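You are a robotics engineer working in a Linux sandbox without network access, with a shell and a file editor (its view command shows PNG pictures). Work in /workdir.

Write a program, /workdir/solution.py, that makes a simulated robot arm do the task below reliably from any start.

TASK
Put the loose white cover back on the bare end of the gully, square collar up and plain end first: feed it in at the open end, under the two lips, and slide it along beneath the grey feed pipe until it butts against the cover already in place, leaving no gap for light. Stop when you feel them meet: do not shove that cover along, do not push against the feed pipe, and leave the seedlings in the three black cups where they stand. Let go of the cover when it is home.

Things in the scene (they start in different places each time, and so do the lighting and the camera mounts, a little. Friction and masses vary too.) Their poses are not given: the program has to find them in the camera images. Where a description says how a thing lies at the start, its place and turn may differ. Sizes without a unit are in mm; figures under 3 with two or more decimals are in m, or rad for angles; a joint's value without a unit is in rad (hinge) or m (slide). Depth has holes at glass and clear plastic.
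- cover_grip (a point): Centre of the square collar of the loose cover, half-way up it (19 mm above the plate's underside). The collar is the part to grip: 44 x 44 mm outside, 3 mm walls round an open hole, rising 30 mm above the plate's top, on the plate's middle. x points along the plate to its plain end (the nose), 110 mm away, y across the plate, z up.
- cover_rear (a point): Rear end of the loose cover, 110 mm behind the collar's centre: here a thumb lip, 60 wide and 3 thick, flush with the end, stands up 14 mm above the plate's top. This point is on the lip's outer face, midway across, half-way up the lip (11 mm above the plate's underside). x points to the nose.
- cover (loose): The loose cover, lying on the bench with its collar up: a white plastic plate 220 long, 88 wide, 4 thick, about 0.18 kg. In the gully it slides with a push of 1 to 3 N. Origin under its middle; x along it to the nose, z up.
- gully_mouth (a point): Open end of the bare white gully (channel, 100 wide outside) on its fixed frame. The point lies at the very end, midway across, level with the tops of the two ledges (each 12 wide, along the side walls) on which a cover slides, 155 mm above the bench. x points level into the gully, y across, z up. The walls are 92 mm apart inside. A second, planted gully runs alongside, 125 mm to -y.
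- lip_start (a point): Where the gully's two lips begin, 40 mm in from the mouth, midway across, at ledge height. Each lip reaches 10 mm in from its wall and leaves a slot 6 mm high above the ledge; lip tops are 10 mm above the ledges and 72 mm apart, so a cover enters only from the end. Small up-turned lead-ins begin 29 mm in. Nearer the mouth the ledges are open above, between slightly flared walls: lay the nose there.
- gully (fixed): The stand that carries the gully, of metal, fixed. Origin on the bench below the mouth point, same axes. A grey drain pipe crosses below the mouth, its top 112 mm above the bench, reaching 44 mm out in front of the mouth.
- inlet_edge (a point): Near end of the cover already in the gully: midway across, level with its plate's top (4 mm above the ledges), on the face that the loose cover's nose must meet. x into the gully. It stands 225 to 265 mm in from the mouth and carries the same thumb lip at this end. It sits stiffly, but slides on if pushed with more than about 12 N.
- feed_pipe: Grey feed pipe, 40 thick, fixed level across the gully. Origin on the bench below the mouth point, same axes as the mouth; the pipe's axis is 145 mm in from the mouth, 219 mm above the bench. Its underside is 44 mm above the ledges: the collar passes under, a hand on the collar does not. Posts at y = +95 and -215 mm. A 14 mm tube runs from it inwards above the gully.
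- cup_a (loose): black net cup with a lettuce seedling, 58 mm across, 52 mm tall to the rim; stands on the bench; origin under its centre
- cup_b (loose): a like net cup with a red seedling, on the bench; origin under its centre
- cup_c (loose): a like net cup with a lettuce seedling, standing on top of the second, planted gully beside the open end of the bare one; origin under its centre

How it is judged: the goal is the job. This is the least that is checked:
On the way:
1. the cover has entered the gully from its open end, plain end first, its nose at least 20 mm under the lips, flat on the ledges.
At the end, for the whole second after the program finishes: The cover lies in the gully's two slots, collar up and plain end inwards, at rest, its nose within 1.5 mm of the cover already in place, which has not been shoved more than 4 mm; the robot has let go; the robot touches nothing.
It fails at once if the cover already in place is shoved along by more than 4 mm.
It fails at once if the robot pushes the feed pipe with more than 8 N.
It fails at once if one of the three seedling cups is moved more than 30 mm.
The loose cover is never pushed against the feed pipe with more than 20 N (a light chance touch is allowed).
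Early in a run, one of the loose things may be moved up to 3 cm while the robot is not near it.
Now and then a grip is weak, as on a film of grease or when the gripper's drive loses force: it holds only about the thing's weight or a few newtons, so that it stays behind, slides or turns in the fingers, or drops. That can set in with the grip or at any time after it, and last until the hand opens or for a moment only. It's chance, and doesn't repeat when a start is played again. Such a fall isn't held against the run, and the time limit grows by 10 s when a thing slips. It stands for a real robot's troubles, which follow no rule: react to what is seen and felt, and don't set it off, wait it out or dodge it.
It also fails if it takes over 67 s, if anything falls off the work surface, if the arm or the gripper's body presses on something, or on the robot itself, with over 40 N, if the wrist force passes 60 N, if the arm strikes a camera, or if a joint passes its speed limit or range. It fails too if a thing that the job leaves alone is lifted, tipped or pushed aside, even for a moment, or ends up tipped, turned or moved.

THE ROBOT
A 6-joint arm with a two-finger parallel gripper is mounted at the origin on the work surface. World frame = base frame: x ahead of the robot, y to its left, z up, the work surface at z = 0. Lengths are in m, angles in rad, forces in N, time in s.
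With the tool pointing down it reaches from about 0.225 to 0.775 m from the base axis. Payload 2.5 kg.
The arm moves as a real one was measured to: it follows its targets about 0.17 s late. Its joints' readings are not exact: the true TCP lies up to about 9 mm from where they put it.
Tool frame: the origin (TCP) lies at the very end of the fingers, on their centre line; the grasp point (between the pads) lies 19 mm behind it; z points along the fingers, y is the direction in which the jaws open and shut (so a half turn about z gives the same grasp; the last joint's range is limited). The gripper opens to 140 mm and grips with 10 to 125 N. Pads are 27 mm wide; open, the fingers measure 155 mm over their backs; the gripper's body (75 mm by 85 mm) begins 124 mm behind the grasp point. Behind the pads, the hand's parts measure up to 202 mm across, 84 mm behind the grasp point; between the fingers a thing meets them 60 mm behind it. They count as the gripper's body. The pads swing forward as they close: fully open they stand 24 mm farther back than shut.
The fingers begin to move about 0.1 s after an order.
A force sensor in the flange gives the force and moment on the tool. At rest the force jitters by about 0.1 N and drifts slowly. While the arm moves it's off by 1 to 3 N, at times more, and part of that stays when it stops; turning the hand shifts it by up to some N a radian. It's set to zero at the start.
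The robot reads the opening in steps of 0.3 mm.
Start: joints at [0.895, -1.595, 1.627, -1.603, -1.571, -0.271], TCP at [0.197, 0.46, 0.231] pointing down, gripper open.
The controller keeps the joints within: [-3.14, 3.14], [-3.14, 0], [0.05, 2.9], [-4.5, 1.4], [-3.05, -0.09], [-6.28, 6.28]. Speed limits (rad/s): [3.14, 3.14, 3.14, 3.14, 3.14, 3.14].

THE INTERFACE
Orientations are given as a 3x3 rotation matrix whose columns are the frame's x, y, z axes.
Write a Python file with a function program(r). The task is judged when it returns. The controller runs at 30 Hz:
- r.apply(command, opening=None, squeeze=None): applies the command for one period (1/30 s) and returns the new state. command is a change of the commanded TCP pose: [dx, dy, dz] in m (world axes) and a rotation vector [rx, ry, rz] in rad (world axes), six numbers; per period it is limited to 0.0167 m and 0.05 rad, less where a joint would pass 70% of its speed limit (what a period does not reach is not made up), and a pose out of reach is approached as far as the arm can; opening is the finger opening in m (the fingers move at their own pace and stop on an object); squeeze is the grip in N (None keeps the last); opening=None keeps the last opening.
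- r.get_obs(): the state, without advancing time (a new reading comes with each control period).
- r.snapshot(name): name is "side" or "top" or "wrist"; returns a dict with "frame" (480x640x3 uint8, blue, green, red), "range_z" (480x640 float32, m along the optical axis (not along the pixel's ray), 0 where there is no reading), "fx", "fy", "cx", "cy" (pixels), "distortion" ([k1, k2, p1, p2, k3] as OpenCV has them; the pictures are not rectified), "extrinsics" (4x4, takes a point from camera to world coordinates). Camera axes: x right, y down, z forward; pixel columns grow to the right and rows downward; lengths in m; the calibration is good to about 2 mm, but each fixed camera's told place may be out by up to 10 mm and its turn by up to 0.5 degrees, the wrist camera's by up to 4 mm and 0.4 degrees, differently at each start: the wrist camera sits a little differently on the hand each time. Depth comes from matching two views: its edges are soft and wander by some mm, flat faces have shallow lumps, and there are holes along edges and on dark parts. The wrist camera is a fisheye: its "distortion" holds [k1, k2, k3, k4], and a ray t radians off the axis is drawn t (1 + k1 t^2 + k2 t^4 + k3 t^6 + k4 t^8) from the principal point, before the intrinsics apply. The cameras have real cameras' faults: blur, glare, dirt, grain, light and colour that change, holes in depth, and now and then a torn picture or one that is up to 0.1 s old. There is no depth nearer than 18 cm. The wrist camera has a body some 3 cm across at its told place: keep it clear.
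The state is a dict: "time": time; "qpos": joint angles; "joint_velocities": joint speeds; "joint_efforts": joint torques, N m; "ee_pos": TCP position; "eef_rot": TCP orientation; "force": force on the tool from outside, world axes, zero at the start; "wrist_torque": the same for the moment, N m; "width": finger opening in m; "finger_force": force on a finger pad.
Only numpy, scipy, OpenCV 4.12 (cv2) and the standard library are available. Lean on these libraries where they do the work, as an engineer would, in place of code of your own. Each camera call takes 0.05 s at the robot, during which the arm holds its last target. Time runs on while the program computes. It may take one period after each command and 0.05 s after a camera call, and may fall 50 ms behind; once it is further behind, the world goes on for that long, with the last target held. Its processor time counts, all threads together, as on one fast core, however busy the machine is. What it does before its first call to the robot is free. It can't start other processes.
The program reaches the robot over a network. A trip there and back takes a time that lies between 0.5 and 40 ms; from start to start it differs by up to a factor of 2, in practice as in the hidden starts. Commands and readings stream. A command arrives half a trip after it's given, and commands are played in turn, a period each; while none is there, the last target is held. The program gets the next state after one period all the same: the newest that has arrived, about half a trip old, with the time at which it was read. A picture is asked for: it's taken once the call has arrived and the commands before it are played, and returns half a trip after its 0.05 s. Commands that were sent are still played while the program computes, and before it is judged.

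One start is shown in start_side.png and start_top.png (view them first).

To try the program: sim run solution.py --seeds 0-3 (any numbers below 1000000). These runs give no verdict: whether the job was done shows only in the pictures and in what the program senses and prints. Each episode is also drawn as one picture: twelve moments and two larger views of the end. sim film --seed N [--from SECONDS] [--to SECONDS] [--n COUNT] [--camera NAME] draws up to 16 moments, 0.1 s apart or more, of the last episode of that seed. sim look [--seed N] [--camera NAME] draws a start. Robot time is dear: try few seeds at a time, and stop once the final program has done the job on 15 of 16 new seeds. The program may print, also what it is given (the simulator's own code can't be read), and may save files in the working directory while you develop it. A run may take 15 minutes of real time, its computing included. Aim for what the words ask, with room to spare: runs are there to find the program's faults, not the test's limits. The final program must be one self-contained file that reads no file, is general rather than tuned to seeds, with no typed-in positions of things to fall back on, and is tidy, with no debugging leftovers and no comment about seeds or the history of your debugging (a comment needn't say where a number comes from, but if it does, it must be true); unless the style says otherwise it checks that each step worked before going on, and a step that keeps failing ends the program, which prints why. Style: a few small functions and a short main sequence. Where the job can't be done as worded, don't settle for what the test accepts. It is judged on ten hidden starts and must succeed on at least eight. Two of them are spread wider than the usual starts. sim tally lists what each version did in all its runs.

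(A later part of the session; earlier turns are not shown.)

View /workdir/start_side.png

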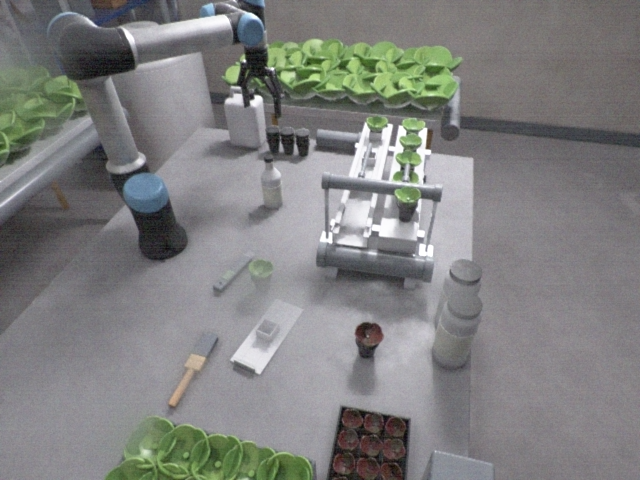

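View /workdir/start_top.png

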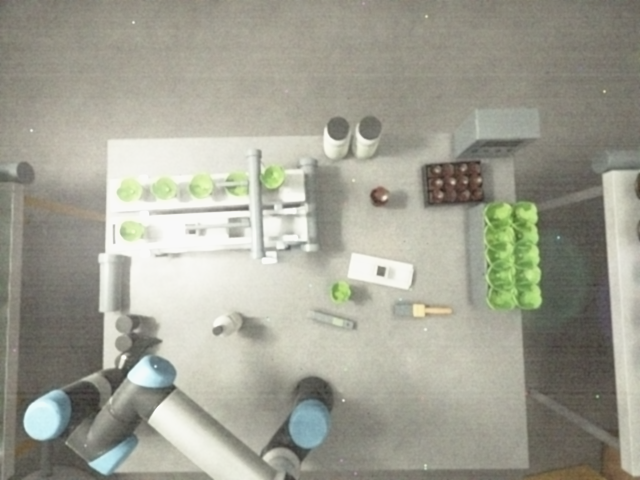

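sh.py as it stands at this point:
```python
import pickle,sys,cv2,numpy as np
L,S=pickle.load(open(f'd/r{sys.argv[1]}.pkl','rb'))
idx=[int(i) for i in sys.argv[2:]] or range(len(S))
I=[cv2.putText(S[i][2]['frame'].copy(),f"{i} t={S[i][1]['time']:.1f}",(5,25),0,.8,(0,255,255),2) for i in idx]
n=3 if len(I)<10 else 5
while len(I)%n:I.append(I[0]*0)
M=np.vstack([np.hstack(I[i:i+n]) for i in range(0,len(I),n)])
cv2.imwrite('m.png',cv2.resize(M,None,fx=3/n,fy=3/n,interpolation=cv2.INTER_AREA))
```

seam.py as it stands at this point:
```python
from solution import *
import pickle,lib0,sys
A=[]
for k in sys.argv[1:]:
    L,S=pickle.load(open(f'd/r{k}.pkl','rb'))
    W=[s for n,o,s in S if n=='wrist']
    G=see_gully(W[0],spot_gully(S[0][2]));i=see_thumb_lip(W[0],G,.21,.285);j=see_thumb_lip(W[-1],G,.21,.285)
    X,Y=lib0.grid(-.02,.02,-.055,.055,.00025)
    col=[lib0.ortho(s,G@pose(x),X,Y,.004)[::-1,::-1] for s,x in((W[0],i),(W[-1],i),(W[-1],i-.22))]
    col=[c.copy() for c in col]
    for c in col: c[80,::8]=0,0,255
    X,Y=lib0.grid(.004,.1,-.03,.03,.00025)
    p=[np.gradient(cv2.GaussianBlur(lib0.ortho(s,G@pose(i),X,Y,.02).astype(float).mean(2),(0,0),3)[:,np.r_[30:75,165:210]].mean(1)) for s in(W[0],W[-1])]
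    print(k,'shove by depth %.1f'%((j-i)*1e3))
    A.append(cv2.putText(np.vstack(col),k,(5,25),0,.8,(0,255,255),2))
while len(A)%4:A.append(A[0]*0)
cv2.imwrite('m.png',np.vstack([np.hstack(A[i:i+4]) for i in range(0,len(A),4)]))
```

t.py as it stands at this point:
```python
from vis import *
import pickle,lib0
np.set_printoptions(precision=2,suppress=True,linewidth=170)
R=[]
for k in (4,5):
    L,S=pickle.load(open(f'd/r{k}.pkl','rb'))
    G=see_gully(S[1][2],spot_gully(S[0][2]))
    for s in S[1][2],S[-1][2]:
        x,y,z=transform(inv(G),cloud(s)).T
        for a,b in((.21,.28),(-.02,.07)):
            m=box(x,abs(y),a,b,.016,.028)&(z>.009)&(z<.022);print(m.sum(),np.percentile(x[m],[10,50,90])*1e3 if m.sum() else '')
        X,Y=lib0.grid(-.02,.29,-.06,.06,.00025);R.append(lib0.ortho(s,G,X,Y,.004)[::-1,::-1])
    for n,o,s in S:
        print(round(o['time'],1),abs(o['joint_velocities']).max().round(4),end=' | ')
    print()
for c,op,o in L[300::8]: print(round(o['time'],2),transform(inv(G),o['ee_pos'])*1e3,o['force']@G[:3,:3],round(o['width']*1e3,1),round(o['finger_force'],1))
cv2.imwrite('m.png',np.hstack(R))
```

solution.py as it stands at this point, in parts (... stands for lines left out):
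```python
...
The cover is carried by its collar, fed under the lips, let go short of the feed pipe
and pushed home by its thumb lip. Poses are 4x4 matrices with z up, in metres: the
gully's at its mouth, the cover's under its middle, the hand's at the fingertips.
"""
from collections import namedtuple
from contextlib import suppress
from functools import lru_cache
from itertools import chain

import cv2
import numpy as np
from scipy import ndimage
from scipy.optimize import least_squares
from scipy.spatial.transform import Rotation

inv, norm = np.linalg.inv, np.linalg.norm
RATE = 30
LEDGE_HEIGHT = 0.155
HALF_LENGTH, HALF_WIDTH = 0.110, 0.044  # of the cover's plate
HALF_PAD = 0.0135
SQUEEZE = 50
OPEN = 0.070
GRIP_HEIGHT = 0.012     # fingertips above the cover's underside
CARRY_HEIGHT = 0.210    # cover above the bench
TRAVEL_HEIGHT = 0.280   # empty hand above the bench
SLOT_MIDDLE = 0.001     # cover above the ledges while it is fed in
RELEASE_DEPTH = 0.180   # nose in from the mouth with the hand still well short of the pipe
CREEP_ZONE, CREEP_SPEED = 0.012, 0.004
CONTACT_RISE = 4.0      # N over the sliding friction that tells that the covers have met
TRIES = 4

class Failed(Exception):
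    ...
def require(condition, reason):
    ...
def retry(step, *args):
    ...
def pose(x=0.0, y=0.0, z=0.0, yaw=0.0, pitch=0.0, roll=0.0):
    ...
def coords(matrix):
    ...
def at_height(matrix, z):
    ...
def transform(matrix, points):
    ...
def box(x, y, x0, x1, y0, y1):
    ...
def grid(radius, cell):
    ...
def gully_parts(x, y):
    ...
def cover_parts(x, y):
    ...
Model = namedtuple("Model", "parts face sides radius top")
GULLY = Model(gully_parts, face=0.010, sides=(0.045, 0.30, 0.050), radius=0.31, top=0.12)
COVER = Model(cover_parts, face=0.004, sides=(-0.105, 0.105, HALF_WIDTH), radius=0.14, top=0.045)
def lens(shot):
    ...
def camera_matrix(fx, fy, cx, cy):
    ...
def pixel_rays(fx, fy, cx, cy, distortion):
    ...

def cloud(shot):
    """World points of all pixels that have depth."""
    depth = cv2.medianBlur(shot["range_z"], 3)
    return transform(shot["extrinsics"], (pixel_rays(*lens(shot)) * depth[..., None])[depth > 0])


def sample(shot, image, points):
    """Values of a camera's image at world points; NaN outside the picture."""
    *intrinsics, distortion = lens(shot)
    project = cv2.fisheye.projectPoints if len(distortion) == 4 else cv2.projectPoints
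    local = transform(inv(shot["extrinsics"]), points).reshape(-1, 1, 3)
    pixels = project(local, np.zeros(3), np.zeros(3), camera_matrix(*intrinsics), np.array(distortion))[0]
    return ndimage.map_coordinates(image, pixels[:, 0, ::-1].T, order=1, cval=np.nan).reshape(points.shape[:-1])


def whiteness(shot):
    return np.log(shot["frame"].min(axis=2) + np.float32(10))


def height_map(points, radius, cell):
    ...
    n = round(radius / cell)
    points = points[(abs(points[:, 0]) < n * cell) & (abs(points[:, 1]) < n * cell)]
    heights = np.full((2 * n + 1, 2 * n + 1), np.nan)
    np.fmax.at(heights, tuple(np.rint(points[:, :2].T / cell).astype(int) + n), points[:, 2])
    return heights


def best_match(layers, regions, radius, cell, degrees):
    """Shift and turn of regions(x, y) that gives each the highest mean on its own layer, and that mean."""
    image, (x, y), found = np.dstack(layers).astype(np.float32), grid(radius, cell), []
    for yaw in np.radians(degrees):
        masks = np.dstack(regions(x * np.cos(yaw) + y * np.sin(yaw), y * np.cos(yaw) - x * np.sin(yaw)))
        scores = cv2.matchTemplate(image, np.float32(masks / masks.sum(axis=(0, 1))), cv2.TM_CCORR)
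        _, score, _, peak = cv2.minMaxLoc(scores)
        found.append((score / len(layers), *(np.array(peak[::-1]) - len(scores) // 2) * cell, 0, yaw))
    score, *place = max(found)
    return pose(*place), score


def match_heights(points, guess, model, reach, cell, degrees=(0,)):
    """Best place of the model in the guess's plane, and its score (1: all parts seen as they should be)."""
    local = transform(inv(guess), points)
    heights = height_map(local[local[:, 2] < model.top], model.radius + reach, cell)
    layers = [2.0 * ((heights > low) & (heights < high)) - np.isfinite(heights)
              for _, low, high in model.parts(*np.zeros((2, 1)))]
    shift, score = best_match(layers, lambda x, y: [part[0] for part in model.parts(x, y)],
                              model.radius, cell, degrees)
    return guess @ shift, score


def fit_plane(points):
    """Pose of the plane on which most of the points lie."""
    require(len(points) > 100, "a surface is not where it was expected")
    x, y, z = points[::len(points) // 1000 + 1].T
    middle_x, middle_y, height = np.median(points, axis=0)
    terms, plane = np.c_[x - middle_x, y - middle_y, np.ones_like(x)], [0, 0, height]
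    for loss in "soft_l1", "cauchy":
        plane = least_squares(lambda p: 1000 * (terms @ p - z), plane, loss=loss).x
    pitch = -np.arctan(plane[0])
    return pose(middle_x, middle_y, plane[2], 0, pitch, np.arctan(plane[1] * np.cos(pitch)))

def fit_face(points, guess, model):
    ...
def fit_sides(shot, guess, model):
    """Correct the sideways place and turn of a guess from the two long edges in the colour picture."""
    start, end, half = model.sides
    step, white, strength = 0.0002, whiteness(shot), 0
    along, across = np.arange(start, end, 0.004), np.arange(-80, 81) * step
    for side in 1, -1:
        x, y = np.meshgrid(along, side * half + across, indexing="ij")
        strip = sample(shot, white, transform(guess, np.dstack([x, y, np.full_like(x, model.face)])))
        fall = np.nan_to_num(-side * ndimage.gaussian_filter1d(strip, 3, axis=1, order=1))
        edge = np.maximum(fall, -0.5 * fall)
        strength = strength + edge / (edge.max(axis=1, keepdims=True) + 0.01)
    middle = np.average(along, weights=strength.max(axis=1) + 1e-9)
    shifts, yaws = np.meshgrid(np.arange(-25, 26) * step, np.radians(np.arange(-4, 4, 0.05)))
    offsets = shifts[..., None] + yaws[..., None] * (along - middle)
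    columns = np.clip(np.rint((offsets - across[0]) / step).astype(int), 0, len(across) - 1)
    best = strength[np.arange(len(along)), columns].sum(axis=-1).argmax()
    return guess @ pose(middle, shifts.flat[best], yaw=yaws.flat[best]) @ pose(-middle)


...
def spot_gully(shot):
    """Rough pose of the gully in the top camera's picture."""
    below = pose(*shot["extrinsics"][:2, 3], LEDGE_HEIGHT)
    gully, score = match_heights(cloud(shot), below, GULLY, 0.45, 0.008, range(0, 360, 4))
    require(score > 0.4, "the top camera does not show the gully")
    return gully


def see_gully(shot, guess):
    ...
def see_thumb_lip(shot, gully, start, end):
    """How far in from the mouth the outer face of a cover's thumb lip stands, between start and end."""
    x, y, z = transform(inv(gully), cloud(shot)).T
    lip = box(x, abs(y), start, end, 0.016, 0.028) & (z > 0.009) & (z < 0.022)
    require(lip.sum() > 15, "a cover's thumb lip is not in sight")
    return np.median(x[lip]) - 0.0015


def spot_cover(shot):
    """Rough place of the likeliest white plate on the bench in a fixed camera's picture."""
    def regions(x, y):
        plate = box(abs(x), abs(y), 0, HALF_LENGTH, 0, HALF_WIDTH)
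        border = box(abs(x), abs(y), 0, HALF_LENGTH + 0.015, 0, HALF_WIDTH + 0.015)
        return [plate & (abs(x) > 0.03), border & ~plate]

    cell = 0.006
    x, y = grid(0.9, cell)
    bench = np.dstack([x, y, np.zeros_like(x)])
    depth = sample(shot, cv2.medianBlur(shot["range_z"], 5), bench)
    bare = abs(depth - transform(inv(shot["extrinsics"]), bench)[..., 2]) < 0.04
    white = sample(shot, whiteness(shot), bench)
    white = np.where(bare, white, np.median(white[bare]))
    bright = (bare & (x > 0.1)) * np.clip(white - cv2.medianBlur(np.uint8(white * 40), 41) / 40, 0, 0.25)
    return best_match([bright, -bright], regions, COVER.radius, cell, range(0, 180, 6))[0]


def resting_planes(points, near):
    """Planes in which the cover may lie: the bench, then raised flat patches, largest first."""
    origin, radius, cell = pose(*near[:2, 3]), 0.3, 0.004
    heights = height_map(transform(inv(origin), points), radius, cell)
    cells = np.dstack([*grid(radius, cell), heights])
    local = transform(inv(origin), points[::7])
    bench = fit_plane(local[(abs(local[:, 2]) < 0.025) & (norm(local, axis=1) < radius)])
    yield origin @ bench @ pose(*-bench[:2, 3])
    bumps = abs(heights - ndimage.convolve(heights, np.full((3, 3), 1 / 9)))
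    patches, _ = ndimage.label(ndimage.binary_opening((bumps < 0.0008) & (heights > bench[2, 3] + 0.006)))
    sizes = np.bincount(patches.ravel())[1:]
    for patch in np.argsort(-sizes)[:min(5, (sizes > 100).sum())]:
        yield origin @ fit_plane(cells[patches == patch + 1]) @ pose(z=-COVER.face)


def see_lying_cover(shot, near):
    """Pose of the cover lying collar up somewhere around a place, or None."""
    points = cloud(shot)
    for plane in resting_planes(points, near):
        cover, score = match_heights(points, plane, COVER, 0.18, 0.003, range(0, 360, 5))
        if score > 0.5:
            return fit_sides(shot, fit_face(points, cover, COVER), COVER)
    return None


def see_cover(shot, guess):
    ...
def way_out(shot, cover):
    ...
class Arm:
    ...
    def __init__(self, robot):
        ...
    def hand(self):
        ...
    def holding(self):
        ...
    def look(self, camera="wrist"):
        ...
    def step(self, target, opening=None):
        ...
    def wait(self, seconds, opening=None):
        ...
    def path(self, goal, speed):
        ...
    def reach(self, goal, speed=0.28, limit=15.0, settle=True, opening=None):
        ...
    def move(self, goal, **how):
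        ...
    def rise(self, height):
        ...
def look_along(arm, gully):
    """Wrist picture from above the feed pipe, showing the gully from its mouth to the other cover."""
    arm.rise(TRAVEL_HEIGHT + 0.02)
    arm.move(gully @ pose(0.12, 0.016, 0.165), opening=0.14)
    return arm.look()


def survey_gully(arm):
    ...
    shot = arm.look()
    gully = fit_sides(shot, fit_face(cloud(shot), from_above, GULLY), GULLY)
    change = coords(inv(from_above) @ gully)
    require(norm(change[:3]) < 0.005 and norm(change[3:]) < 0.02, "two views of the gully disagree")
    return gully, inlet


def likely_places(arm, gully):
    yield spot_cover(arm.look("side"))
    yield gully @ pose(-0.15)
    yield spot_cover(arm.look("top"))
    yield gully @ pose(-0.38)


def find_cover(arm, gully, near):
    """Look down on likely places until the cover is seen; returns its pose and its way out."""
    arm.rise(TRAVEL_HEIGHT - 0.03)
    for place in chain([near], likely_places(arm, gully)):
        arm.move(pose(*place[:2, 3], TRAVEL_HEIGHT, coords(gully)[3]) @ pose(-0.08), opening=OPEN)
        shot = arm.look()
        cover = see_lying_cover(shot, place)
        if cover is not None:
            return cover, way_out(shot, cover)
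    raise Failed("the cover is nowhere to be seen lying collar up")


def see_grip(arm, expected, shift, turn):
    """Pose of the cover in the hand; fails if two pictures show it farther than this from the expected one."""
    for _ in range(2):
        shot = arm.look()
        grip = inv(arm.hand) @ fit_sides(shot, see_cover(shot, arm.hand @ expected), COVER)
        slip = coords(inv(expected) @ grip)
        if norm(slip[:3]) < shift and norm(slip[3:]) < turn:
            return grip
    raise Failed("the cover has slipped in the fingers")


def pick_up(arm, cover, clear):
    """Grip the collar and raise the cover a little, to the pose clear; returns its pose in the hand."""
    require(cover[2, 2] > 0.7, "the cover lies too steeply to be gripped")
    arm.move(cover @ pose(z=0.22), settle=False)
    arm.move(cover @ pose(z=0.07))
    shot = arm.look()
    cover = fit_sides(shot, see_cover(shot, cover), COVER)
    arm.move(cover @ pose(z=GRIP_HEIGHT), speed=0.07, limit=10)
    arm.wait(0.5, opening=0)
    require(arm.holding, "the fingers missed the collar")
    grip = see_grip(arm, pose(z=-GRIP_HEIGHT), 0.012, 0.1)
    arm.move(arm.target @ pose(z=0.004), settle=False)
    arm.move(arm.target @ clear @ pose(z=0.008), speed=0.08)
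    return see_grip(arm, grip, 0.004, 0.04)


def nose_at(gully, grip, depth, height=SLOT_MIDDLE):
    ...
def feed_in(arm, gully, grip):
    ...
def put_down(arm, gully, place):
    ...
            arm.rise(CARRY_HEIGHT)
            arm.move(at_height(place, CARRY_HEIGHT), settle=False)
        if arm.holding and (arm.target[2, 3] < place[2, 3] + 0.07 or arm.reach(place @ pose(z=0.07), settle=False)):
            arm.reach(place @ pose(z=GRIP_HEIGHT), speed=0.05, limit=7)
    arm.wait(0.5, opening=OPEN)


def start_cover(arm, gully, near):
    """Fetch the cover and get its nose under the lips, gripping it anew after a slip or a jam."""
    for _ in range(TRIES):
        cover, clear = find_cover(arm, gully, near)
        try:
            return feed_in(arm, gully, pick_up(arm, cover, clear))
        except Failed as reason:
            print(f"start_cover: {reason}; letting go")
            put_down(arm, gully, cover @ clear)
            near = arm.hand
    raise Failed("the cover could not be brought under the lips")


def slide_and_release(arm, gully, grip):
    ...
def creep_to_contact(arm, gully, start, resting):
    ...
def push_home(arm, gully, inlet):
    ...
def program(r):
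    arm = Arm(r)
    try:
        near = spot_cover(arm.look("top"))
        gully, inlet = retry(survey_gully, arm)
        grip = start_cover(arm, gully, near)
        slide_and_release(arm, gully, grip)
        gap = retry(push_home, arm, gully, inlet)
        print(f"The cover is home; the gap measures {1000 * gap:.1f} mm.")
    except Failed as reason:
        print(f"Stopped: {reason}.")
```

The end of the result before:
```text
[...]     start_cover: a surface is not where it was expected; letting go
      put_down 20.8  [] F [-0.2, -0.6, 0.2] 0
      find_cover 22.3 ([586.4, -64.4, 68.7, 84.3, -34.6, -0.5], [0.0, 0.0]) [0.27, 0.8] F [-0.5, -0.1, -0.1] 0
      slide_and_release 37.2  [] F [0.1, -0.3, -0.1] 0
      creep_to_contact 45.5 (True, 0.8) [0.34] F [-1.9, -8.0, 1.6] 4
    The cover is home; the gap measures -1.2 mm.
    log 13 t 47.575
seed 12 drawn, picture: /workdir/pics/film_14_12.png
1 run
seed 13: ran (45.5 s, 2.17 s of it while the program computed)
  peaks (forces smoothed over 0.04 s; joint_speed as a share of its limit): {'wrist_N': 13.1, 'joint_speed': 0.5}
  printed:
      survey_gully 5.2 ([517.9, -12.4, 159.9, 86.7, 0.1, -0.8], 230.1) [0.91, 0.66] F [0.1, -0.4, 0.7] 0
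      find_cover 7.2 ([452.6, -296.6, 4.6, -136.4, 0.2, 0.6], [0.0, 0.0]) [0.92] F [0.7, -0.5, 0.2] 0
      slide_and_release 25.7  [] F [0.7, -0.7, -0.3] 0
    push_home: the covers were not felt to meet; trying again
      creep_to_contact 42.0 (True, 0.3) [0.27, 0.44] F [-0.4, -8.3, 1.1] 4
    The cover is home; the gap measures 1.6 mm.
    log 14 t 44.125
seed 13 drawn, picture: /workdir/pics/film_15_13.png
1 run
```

```bash
cd /workdir; cat > t.py <<'E'
from solution import *
import pickle
np.set_printoptions(precision=1,suppress=True,linewidth=170)
L,S=pickle.load(open('d/r12.pkl','rb'))
for i,(n,o,s) in enumerate(S[:14]): print(i,n,round(o['time'],1),o['ee_pos']*1e3,coords(spot_cover(s))*1e3 if n!='wrist' else '')
L,S=pickle.load(open('d/r14.pkl','rb'))
G=see_gully(S[2][2],spot_gully(S[0][2]))
for c,op,o in L[::6]:
    if 22<o['time']<42: print(round(o['time'],2),transform(inv(G),o['ee_pos'])*1e3,o['force']@G[:3,:3],round(o['width']*1e3,1))
E
python3 t.py; python3 sh.py 12 0 4 5 6 7 8 9 10 11; sim film --seed 13 --from 24 --to 36 --n 12 --camera wrist
```

View /workdir/m.png

```text
0 top 0.1 [196.9 459.6 231.2] [ 372.   540.     0.  1466.1    0.     0. ]
1 top 0.5 [196.9 459.6 231.2] [ 348.   540.     0.  1466.1    0.     0. ]
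2 wrist 3.7 [488.7 113.7 320. ] 
3 wrist 5.2 [499.  -54.  207.7] 
4 wrist 8.1 [360.5 460.7 280. ] 
5 side 10.6 [360.5 460.8 280. ] [ 144.  -672.     0.   314.2    0.     0. ]
6 wrist 15.9 [ 132.5 -751.2  280. ] 
7 wrist 19.0 [ 470.2 -242.2  280. ] 
8 top 21.2 [ 470.2 -242.1  280. ] [ 306.  -504.     0.   837.8    0.     0. ]
9 wrist 23.5 [ 294.6 -583.1  280. ] 
10 wrist 27.7 [ 417.7 -408.6   71.4] 
11 wrist 29.6 [ 413.3 -402.1   14.9] 
12 wrist 30.5 [ 413.  -401.7   26.3] 
13 wrist 35.9 [ 434.4 -363.6  280. ] 
22.06 [-56.8   3.7  13.8] [-1.4 -0.9 -1.8] 41.7
22.26 [-45.9   3.8  13.7] [-0.8 -0.5 -1.3] 41.7
22.46 [-40.    3.8  13.7] [-1.3 -0.5 -1.3] 41.7
22.66 [-39.    3.8  13.7] [-1.2 -0.3 -1.6] 41.7
22.97 [-38.9   3.8  13.7] [-1.4 -0.4 -1.7] 41.7
23.17 [-36.3   3.8  13.7] [-1.5 -0.6 -0. ] 45.1
23.37 [-26.8   3.7  13.8] [-1.1  0.  -0.4] 46.1
23.57 [-10.7   3.7  13.7] [-1.2 -0.1 -0.1] 46.1
23.77 [ 9.4  3.7 13.6] [-1.4 -0.9 -0.2] 46.1
23.97 [30.5  3.8 13.5] [-1.2 -0.4  0. ] 46.1
24.17 [49.   3.9 13.4] [-0.6  1.2  0.5] 46.1
24.37 [62.2  3.9 13.4] [-1.2 -1.   0. ] 46.1
24.57 [68.   4.  13.3] [-1.3 -0.7  0.1] 46.1
24.77 [68.9  4.  13.3] [-1.2 -0.2 -0.1] 46.1
24.97 [69.   4.  13.3] [-1.  -0.4 -0.1] 50.2
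25.17 [69.   4.  13.3] [-1.3 -0.3 -0.4] 55.9
25.37 [69.   4.1 13.5] [-1.2  0.1 -0.9] 55.9
25.57 [69.1  3.9 27.3] [-1.5  0.2 -1.8] 55.9
25.77 [69.1  3.  55.6] [-1.  -0.8  1.6] 55.9
25.97 [62.3  3.1 65.9] [ 1.1 -0.4 -0.2] 69.8
26.17 [23.   2.1 76.9] [ 1.  -1.3 -1.4] 69.8
26.37 [-32.1   1.   91.1] [-1.1 -0.4  0.6] 69.8
26.57 [-63.8   1.   99.1] [-0.9 -0.3 -0.3] 69.8
26.77 [-69.    1.2 100.5] [-0.8 -0.   0.2] 69.8
27.07 [-69.6   1.2 100.6] [ 0.2 -0.2  0.1] 66.1
27.27 [-74.3   1.1  98.4] [-0.1 -1.1  0.4] 16.3
27.48 [-90.6   1.   90.5] [ 0.1 -0.9  0.9] 0.0
27.68 [-115.6    0.9   78.3] [-1.4 -0.5 -0.8] 0.0
27.88 [-142.1    0.8   65.3] [-0.8 -0.4  0.5] 0.0
28.07 [-162.1    0.9   55.6] [-1.2 -0.5 -1. ] 0.0
28.27 [-170.1    0.9   51.5] [-1.1 -0.2  0.3] 0.0
28.48 [-171.3    0.8   43.8] [-0.2 -0.1  0.8] 0.0
28.68 [-171.5    0.8   26.1] [-1.  -1.4  0.2] 0.0
28.88 [-171.5    0.9    8.6] [-1.  -0.4 -0.2] 0.0
29.07 [-171.5    1.     2. ] [-0.9 -0.4  0.1] 0.0
29.27 [-171.5    0.9    1.2] [-0.9 -0.5  0. ] 0.0
29.48 [-171.5    0.9    1.1] [-1.2 -0.2  0. ] 0.0
29.68 [-170.4    0.9    1.1] [-1.5 -0.3 -0.1] 0.0
29.88 [-167.4    0.9    1.1] [-1.3 -0.6 -0.2] 0.0
30.07 [-162.6    0.9    1.1] [-1.8 -0.3 -0.4] 0.0
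30.27 [-156.3    0.9    1.1] [-3.8 -0.5  0.5] 0.0
30.48 [-148.8    0.8    1.4] [-8.  -0.6  2.3] 0.0
30.68 [-140.     0.7    1.7] [-12.2  -0.3   5.3] 0.0
30.88 [-135.4    0.6    1.9] [-6.2 -1.   3.3] 0.0
31.07 [-141.6    1.     1. ] [-1.8 -1.1  0.2] 0.0
31.27 [-145.9    1.     1. ] [-0.7 -0.4  0. ] 0.0
31.48 [-146.4    1.     1. ] [-1.  -0.6  0.1] 0.0
31.68 [-151.3    0.9    1.1] [-1.  -0.8  0.5] 0.0
31.88 [-157.4    1.1    4.8] [-1.6  0.4 -1.4] 0.0
32.08 [-158.4    0.3   34. ] [-0.6 -0.9 -1.7] 0.0
32.27 [-158.3   -0.2   60.6] [-1.2 -0.6  1. ] 4.1
32.48 [-143.     0.2   71. ] [-2.5 -0.4 -1.5] 53.6
32.67 [-102.7    0.3   87.5] [-0.4 -0.6  0.5] 69.8
32.88 [-74.9   0.9  98.7] [-0.6 -0.5  1.2] 69.8
33.08 [-70.1   1.2 100.5] [-1.  -0.6  0.3] 69.8
33.39 [-69.7   1.2 100.6] [-1.2 -0.6  0.1] 66.1
33.59 [-74.6   1.1  97.6] [-0.1 -0.2  0.8] 16.3
33.79 [-91.5   1.   87.1] [-0.7  0.1  0.9] 0.0
33.99 [-115.4    0.9   72.1] [-0.8 -1.1  0.3] 0.0
34.19 [-136.9    0.9   58.7] [-1.4 -1.7 -0.2] 0.0
34.39 [-147.4    1.    52.1] [-1.   0.1  0.6] 0.0
34.59 [-149.2    0.9   45.8] [-1.3 -0.6  0.9] 0.0
34.79 [-149.4    0.9   29.3] [-0.9  0.5  0.8] 0.0
34.99 [-149.5    1.    10.8] [-1.1 -0.7  0.3] 0.0
35.19 [-149.5    1.     2.3] [-1.3 -0.2  0. ] 0.0
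35.39 [-149.5    1.     1.1] [-0.9 -0.2  0.4] 0.0
35.59 [-149.5    1.     1. ] [-0.9 -0.4  0.7] 0.0
35.79 [-148.5    1.     1. ] [-1.1 -0.7  0.4] 0.0
35.99 [-145.5    1.     1. ] [-1.8 -0.5 -0.5] 0.0
36.19 [-140.3    1.     1. ] [-1.  -0.5 -0.4] 0.0
36.39 [-133.2    1.     1. ] [-2.8 -0.1  0.4] 0.0
36.59 [-124.6    0.9    1.2] [-5.5 -0.5  2.2] 0.0
36.79 [-114.6    0.8    1.4] [-7.6 -0.9  5. ] 0.0
36.99 [-102.4    1.     1. ] [-2.3  0.5  1.2] 0.0
37.19 [-90.1   1.    0.8] [-2.3  0.1  0.5] 0.0
37.39 [-77.7   1.1   0.8] [-2.6 -0.2  0.4] 0.0
37.59 [-65.4   1.1   0.7] [-2.2 -0.3  1.5] 0.0
37.79 [-53.7   1.1   0.7] [-2.6  0.   0.9] 0.0
37.99 [-43.1   1.2   0.6] [-1.8 -0.8  0.6] 0.0
38.19 [-33.8   1.2   0.6] [-2.9 -0.1  0.6] 0.0
38.39 [-26.2   1.2   0.5] [-2.7 -0.2  0.4] 0.0
38.59 [-20.5   1.2   0.5] [-2.2 -0.7  0.4] -0.0
38.79 [-17.1   1.3   0.5] [-2.7 -0.7  0.7] -0.0
38.99 [-15.7   1.3   0.5] [-2.8 -0.7  0.8] -0.0
39.19 [-15.    1.3   0.5] [-2.9 -0.6  1.1] -0.0
39.39 [-14.2   1.3   0.5] [-2.3 -0.2  1. ] -0.0
39.59 [-13.3   1.3   0.5] [-2.7 -0.1  0.7] -0.0
39.79 [-12.5   1.3   0.5] [-2.7 -0.3  1.1] -0.0
39.99 [-11.8   1.3   0.5] [-2.6 -0.2  0.9] -0.0
40.19 [-10.9   1.3   0.5] [-2.4 -0.1  0.8] -0.0
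40.39 [-10.2   1.3   0.5] [-2.6 -0.5  0.9] -0.0
40.59 [-9.4  1.3  0.5] [-2.9 -0.5  1.2] -0.0
40.79 [-8.6  1.3  0.5] [-3.2 -0.5  0.6] -0.0
40.99 [-7.7  1.3  0.5] [-2.2 -0.8  1. ] -0.0
41.19 [-6.9  1.3  0.4] [-2.5 -0.4  0.8] -0.0
41.39 [-6.2  1.3  0.4] [-2.8 -0.5  1. ] -0.0
41.59 [-5.4  1.3  0.4] [-2.5 -0.4  0.8] -0.0
41.79 [-4.7  1.3  0.5] [-4.8 -0.5  0.9] -0.0
41.99 [-4.6  1.3  0.5] [-8.4  0.1  0.7] -0.0
picture: /workdir/pics/part_0_13.png
```

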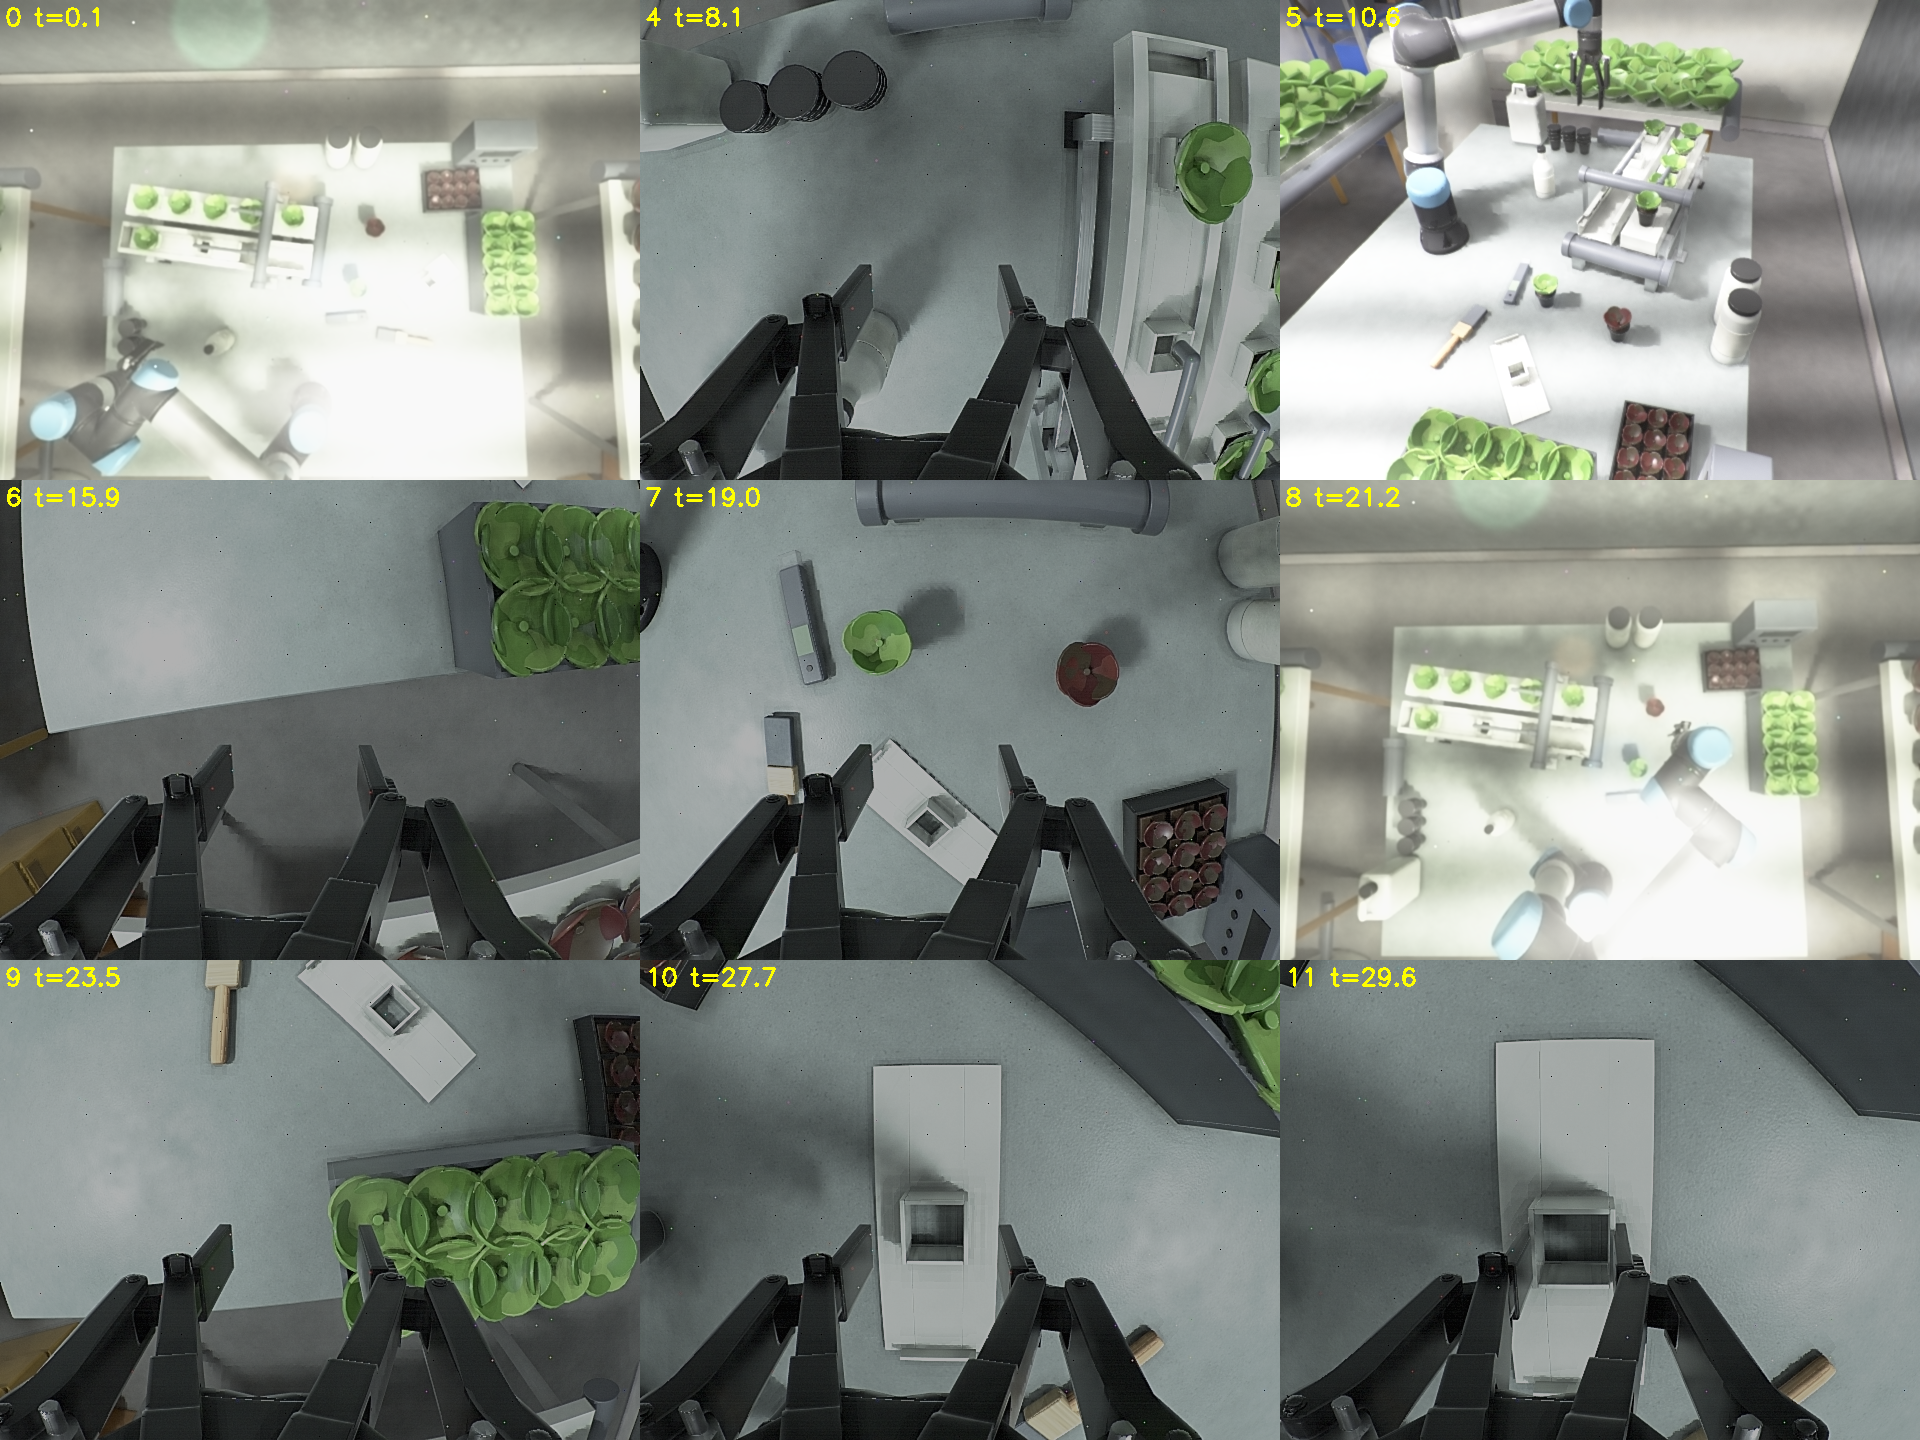

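```bash
cd /workdir; python3 - <<'E'
import re
s=open('solution.py').read()
def cut(name,new=''):
    global s
    m=re.search(rf'^def {name}\(.*?\n\n\n',s,re.S|re.M); assert m,name
    s=s[:m.start()]+(new.strip('\n')+'\n\n\n' if new else '')+s[m.end():]
def rep(a,b):
    global s
    assert s.count(a)==1,a
    s=s.replace(a,b)
cut('spot_cover','''
def see_rear_end(shot, gully):
    """How far in from the mouth the rear end of the cover in the slots is; negative while it sticks out."""
    x, y, z = transform(inv(gully), cloud(shot)).T
    counts, edges = np.histogram(x[box(y, z, -0.028, 0.028, -0.012, 0.022)], np.arange(-0.2, 0.07, 0.002))
    require((counts > 60).any(), "the cover is not to be seen in the gully")
    return edges[np.argmax(counts > 60)]
''')
cut('likely_places');cut('whiteness');cut('best_match')
cut('sample','''
def sample(shot, image, points):
    """Values of a wrist camera image at world points; NaN outside the picture."""
    *intrinsics, distortion = lens(shot)
    local = transform(inv(shot["extrinsics"]), points).reshape(-1, 1, 3)
    pixels, _ = cv2.fisheye.projectPoints(local, np.zeros(3), np.zeros(3), camera_matrix(*intrinsics), distortion)
    return ndimage.map_coordinates(image, pixels[:, 0, ::-1].T, order=1, cval=np.nan).reshape(points.shape[:-1])
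''')
rep('''    step, white, strength = 0.0002, whiteness(shot), 0
''','''    white = np.log(shot["frame"].min(axis=2) + np.float32(10))
    step, strength = 0.0002, 0
''')
cut('match_heights','''
def match_heights(points, guess, model, reach, cell, degrees=(0,)):
    """Best place of the model in the guess's plane, and its score (1: all parts seen as they should be)."""
    local = transform(inv(guess), points)
    heights = height_map(local[local[:, 2] < model.top], model.radius + reach, cell)
    (x, y), found = grid(model.radius, cell), []
    votes = np.dstack([2.0 * ((heights > low) & (heights < high)) - np.isfinite(heights)
                       for _, low, high in model.parts(x, y)]).astype(np.float32)
    for yaw in np.radians(degrees):
        parts = model.parts(x * np.cos(yaw) + y * np.sin(yaw), y * np.cos(yaw) - x * np.sin(yaw))
        template = np.dstack([region / region.sum() / len(parts) for region, _, _ in parts])
        scores = cv2.matchTemplate(votes, template.astype(np.float32), cv2.TM_CCORR)
        _, score, _, peak = cv2.minMaxLoc(scores)
        found.append((score, *(np.array(peak[::-1]) - len(scores) // 2) * cell, 0, yaw))
    score, *place = max(found)
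    return guess @ pose(*place), score
''')
rep('''"""Planes in which the cover may lie: the bench, then raised flat patches, largest first."""''','''"""Planes in which the cover may lie, each with how far to search it: the bench, then raised flat patches."""''')
rep("pose(*-bench[:2, 3])\n","pose(*-bench[:2, 3]), radius\n")
rep("@ pose(z=-COVER.face)\n","@ pose(z=-COVER.face), 0.09\n")
rep("min(5, (sizes","min(4, (sizes")
cut('see_lying_cover','''
def spot_cover(shot):
    """Rough pose and score of the cover lying collar up below the wrist camera; (None, 0) if it is not there."""
    points = cloud(shot)
    for plane, reach in resting_planes(points, shot["extrinsics"]):
        cover, score = match_heights(points, plane, COVER, reach, 0.003, range(0, 360, 5))
        if score > 0.36:
            return cover, score
    return None, 0
''')
cut('find_cover','''
def look_down(arm, place, yaw):
    """Wrist picture of a place on the bench, or of as near to it as the arm can reach."""
    view = pose(*place[:2, 3], TRAVEL_HEIGHT, yaw) @ pose(-0.085)
    view[:2, 3] *= np.clip(norm(view[:2, 3]), 0.3, 0.72) / norm(view[:2, 3])
    arm.move(view, opening=OPEN)
    return arm.look()


def find_cover(arm, gully, first_places):
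    """Search the bench, looking closer at a partly seen cover; returns its pose and its way out."""
    arm.rise(TRAVEL_HEIGHT - 0.05)
    for place in first_places + [gully @ pose(*offset) for offset in SEARCH_PATTERN]:
        for good_enough in 0.7, 0.5:
            shot = look_down(arm, place, coords(gully)[3])
            place, score = spot_cover(shot)
            if place is None:
                break
            if score > good_enough:
                cover = fit_sides(shot, fit_face(cloud(shot), place, COVER), COVER)
                return cover, way_out(shot, cover)
    raise Failed("the cover is nowhere to be seen lying collar up")
''')
rep("from itertools import chain\n","")
rep("TRAVEL_HEIGHT = 0.280","TRAVEL_HEIGHT = 0.300")
rep("arm.rise(TRAVEL_HEIGHT + 0.02)","arm.rise(TRAVEL_HEIGHT)")
rep("TRIES = 4","SEARCH_PATTERN = (-0.28, 0), (-0.45, 0), (-0.1, 0), (-0.25, 0.25), (0.1, 0.25)  # views around the mouth\nTRIES = 3")
rep('''def start_cover(arm, gully, near):
    """Fetch the cover and get its nose under the lips, gripping it anew after a slip or a jam."""
''','''def start_cover(arm, gully):
    """Fetch the cover and get its nose under the lips, gripping it anew after a slip or a jam."""
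    last_held = []
''')
rep("find_cover(arm, gully, near)","find_cover(arm, gully, last_held)")
rep("near = arm.hand","last_held = [arm.hand]")
rep('''        near = spot_cover(arm.look("top"))\n''','')
rep("start_cover(arm, gully, near)","start_cover(arm, gully)")
cut('push_home','''
def get_behind(arm, gully):
    """Put the shut fingers behind the thumb lip; returns how far the cover's overhanging end sags."""
    arm.rise(gully[2, 3] + 0.065)
    arm.move(gully @ pose(-0.07, 0, 0.1), opening=OPEN)
    rear = see_rear_end(arm.look(), gully)
    sag = 2 * SLOT_MIDDLE * -rear / (2 * HALF_LENGTH + rear) if rear < -HALF_LENGTH else 0
    behind = gully @ pose(rear - HALF_PAD - CREEP_ZONE, 0, -sag)
    arm.move(behind @ pose(z=0.05), speed=0.1, settle=False, opening=0)
    arm.move(behind, speed=0.07, limit=8)
    return sag


def push_home(arm, gully, inlet):
    """Push the cover until it is felt to meet the other one; returns the gap that the camera then sees."""
    sag = get_behind(arm, gully)
    creep_from = inlet - 2 * HALF_LENGTH - HALF_PAD - CREEP_ZONE
    stops = [arm.target @ pose(0.05, 0, sag)] if sag else []
    resting = arm.state["force"]
    met = (all(arm.reach(stop, speed=0.04, limit=12, settle=False) for stop in stops + [gully @ pose(creep_from)])
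           and creep_to_contact(arm, gully, creep_from, resting))
    arm.move(arm.target @ pose(-0.012), limit=20, settle=False)
    require(met, "the covers were not felt to meet")
    shot = look_along(arm, gully)
    gap = see_thumb_lip(shot, gully, 0.21, 0.285) - see_thumb_lip(shot, gully, -0.03, 0.07) - 2 * HALF_LENGTH
    require(gap < 0.003, f"a gap of {1000 * gap:.0f} mm is left")
    return gap
''')
rep('''    for _ in range(2):
        shot = arm.look()
''','''    require(arm.holding, "the collar is not between the fingers")
    for _ in range(2):
        shot = arm.look()
''')
rep('''    require(arm.holding, "the fingers missed the collar")\n''','')
open('solution.py','w').write(s)
E
cat > t.py <<'E'
from solution import *
import pickle,time
np.set_printoptions(precision=0,suppress=True,linewidth=170)
def f(T): return None if T is None else coords(T)*[1e3,1e3,1e3,57.3,57.3,57.3]
for k in range(6,15):
    L,S=pickle.load(open(f'd/r{k}.pkl','rb'))
    G=see_gully(S[2][2],spot_gully(S[0][2]))
    print(k,'rear',[round(see_rear_end(S[i][2],G)*1e3) for i in ((-2,) if k<14 else (-3,-2))])
    for i in {12:(3,4,6,7,9,13),13:(3,4,11)}.get(k,(3,4)):
        t=time.process_time();c,sc=spot_cover(S[i][2]);print('   ',i,round(sc,2),f(c),round(time.process_time()-t,1),f(way_out(S[i][2],c))[:2] if sc>.5 else '')
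E
python3 t.py; python3 seam.py 12 13 14
```

View /workdir/m.png

View /workdir/pics/film_14_12.png

```text
6 rear [-40]
    3 0.38 [756.  38. 127. -79.  18.   5.] 2.2 
    4 0.95 [ 426. -229.    3.   45.    0.   -1.] 1.0 [  0. -16.]
7 rear [-40]
    3 0 None 3.4 
    4 0.86 [ 558. -307.    5.  -15.   -1.   -1.] 1.0 [0. 0.]
8 rear [-42]
    3 0.38 [590.  25. 128. -80.  17.   2.] 3.5 
    4 0.88 [ 571. -358.    6.   25.   -0.   -1.] 1.1 [0. 0.]
9 rear [-40]
    3 0 None 3.4 
    4 0.91 [ 621. -198.    7.  -35.   -1.   -0.] 1.0 [ 0. -4.]
10 rear [-40]
    3 0 None 3.3 
    4 0.82 [ 541. -214.    7.   20.   -0.   -0.] 0.9 [-8.  4.]
11 rear [-38]
    3 0 None 3.1 
    4 0.9 [ 465. -325.    2.  105.    1.    0.] 0.9 [0. 0.]
12 rear [-42]
    3 0.37 [627.  -2. 124. -94.  16.   2.] 2.5 
    4 0 None 3.2 
    6 0 None 0.9 
    7 0.55 [ 421. -411.    3.  -55.   -1.    0.] 0.9 [0. 0.]
    9 0.69 [ 420. -407.    1.  -50.   -1.   -0.] 1.0 [0. 0.]
    13 0.94 [ 440. -350.    2.  -15.   -1.   -1.] 1.0 [0. 0.]
13 rear [-42]
    3 0.39 [ 432. -189.    8. -170.    0.    0.] 1.0 
    4 0.83 [ 429. -184.    7. -170.    0.    1.] 1.0 [0. 0.]
    11 0.81 [584. -65.  69.  87. -35.  -2.] 1.6 [0. 0.]
14 rear [-146, -124]
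    3 0 None 3.4 
    4 0.9 [ 453. -298.    5. -135.    0.    1.] 0.9 [0. 0.]
12 shove by depth -1.3
13 shove by depth -0.7
14 shove by depth 0.1
```

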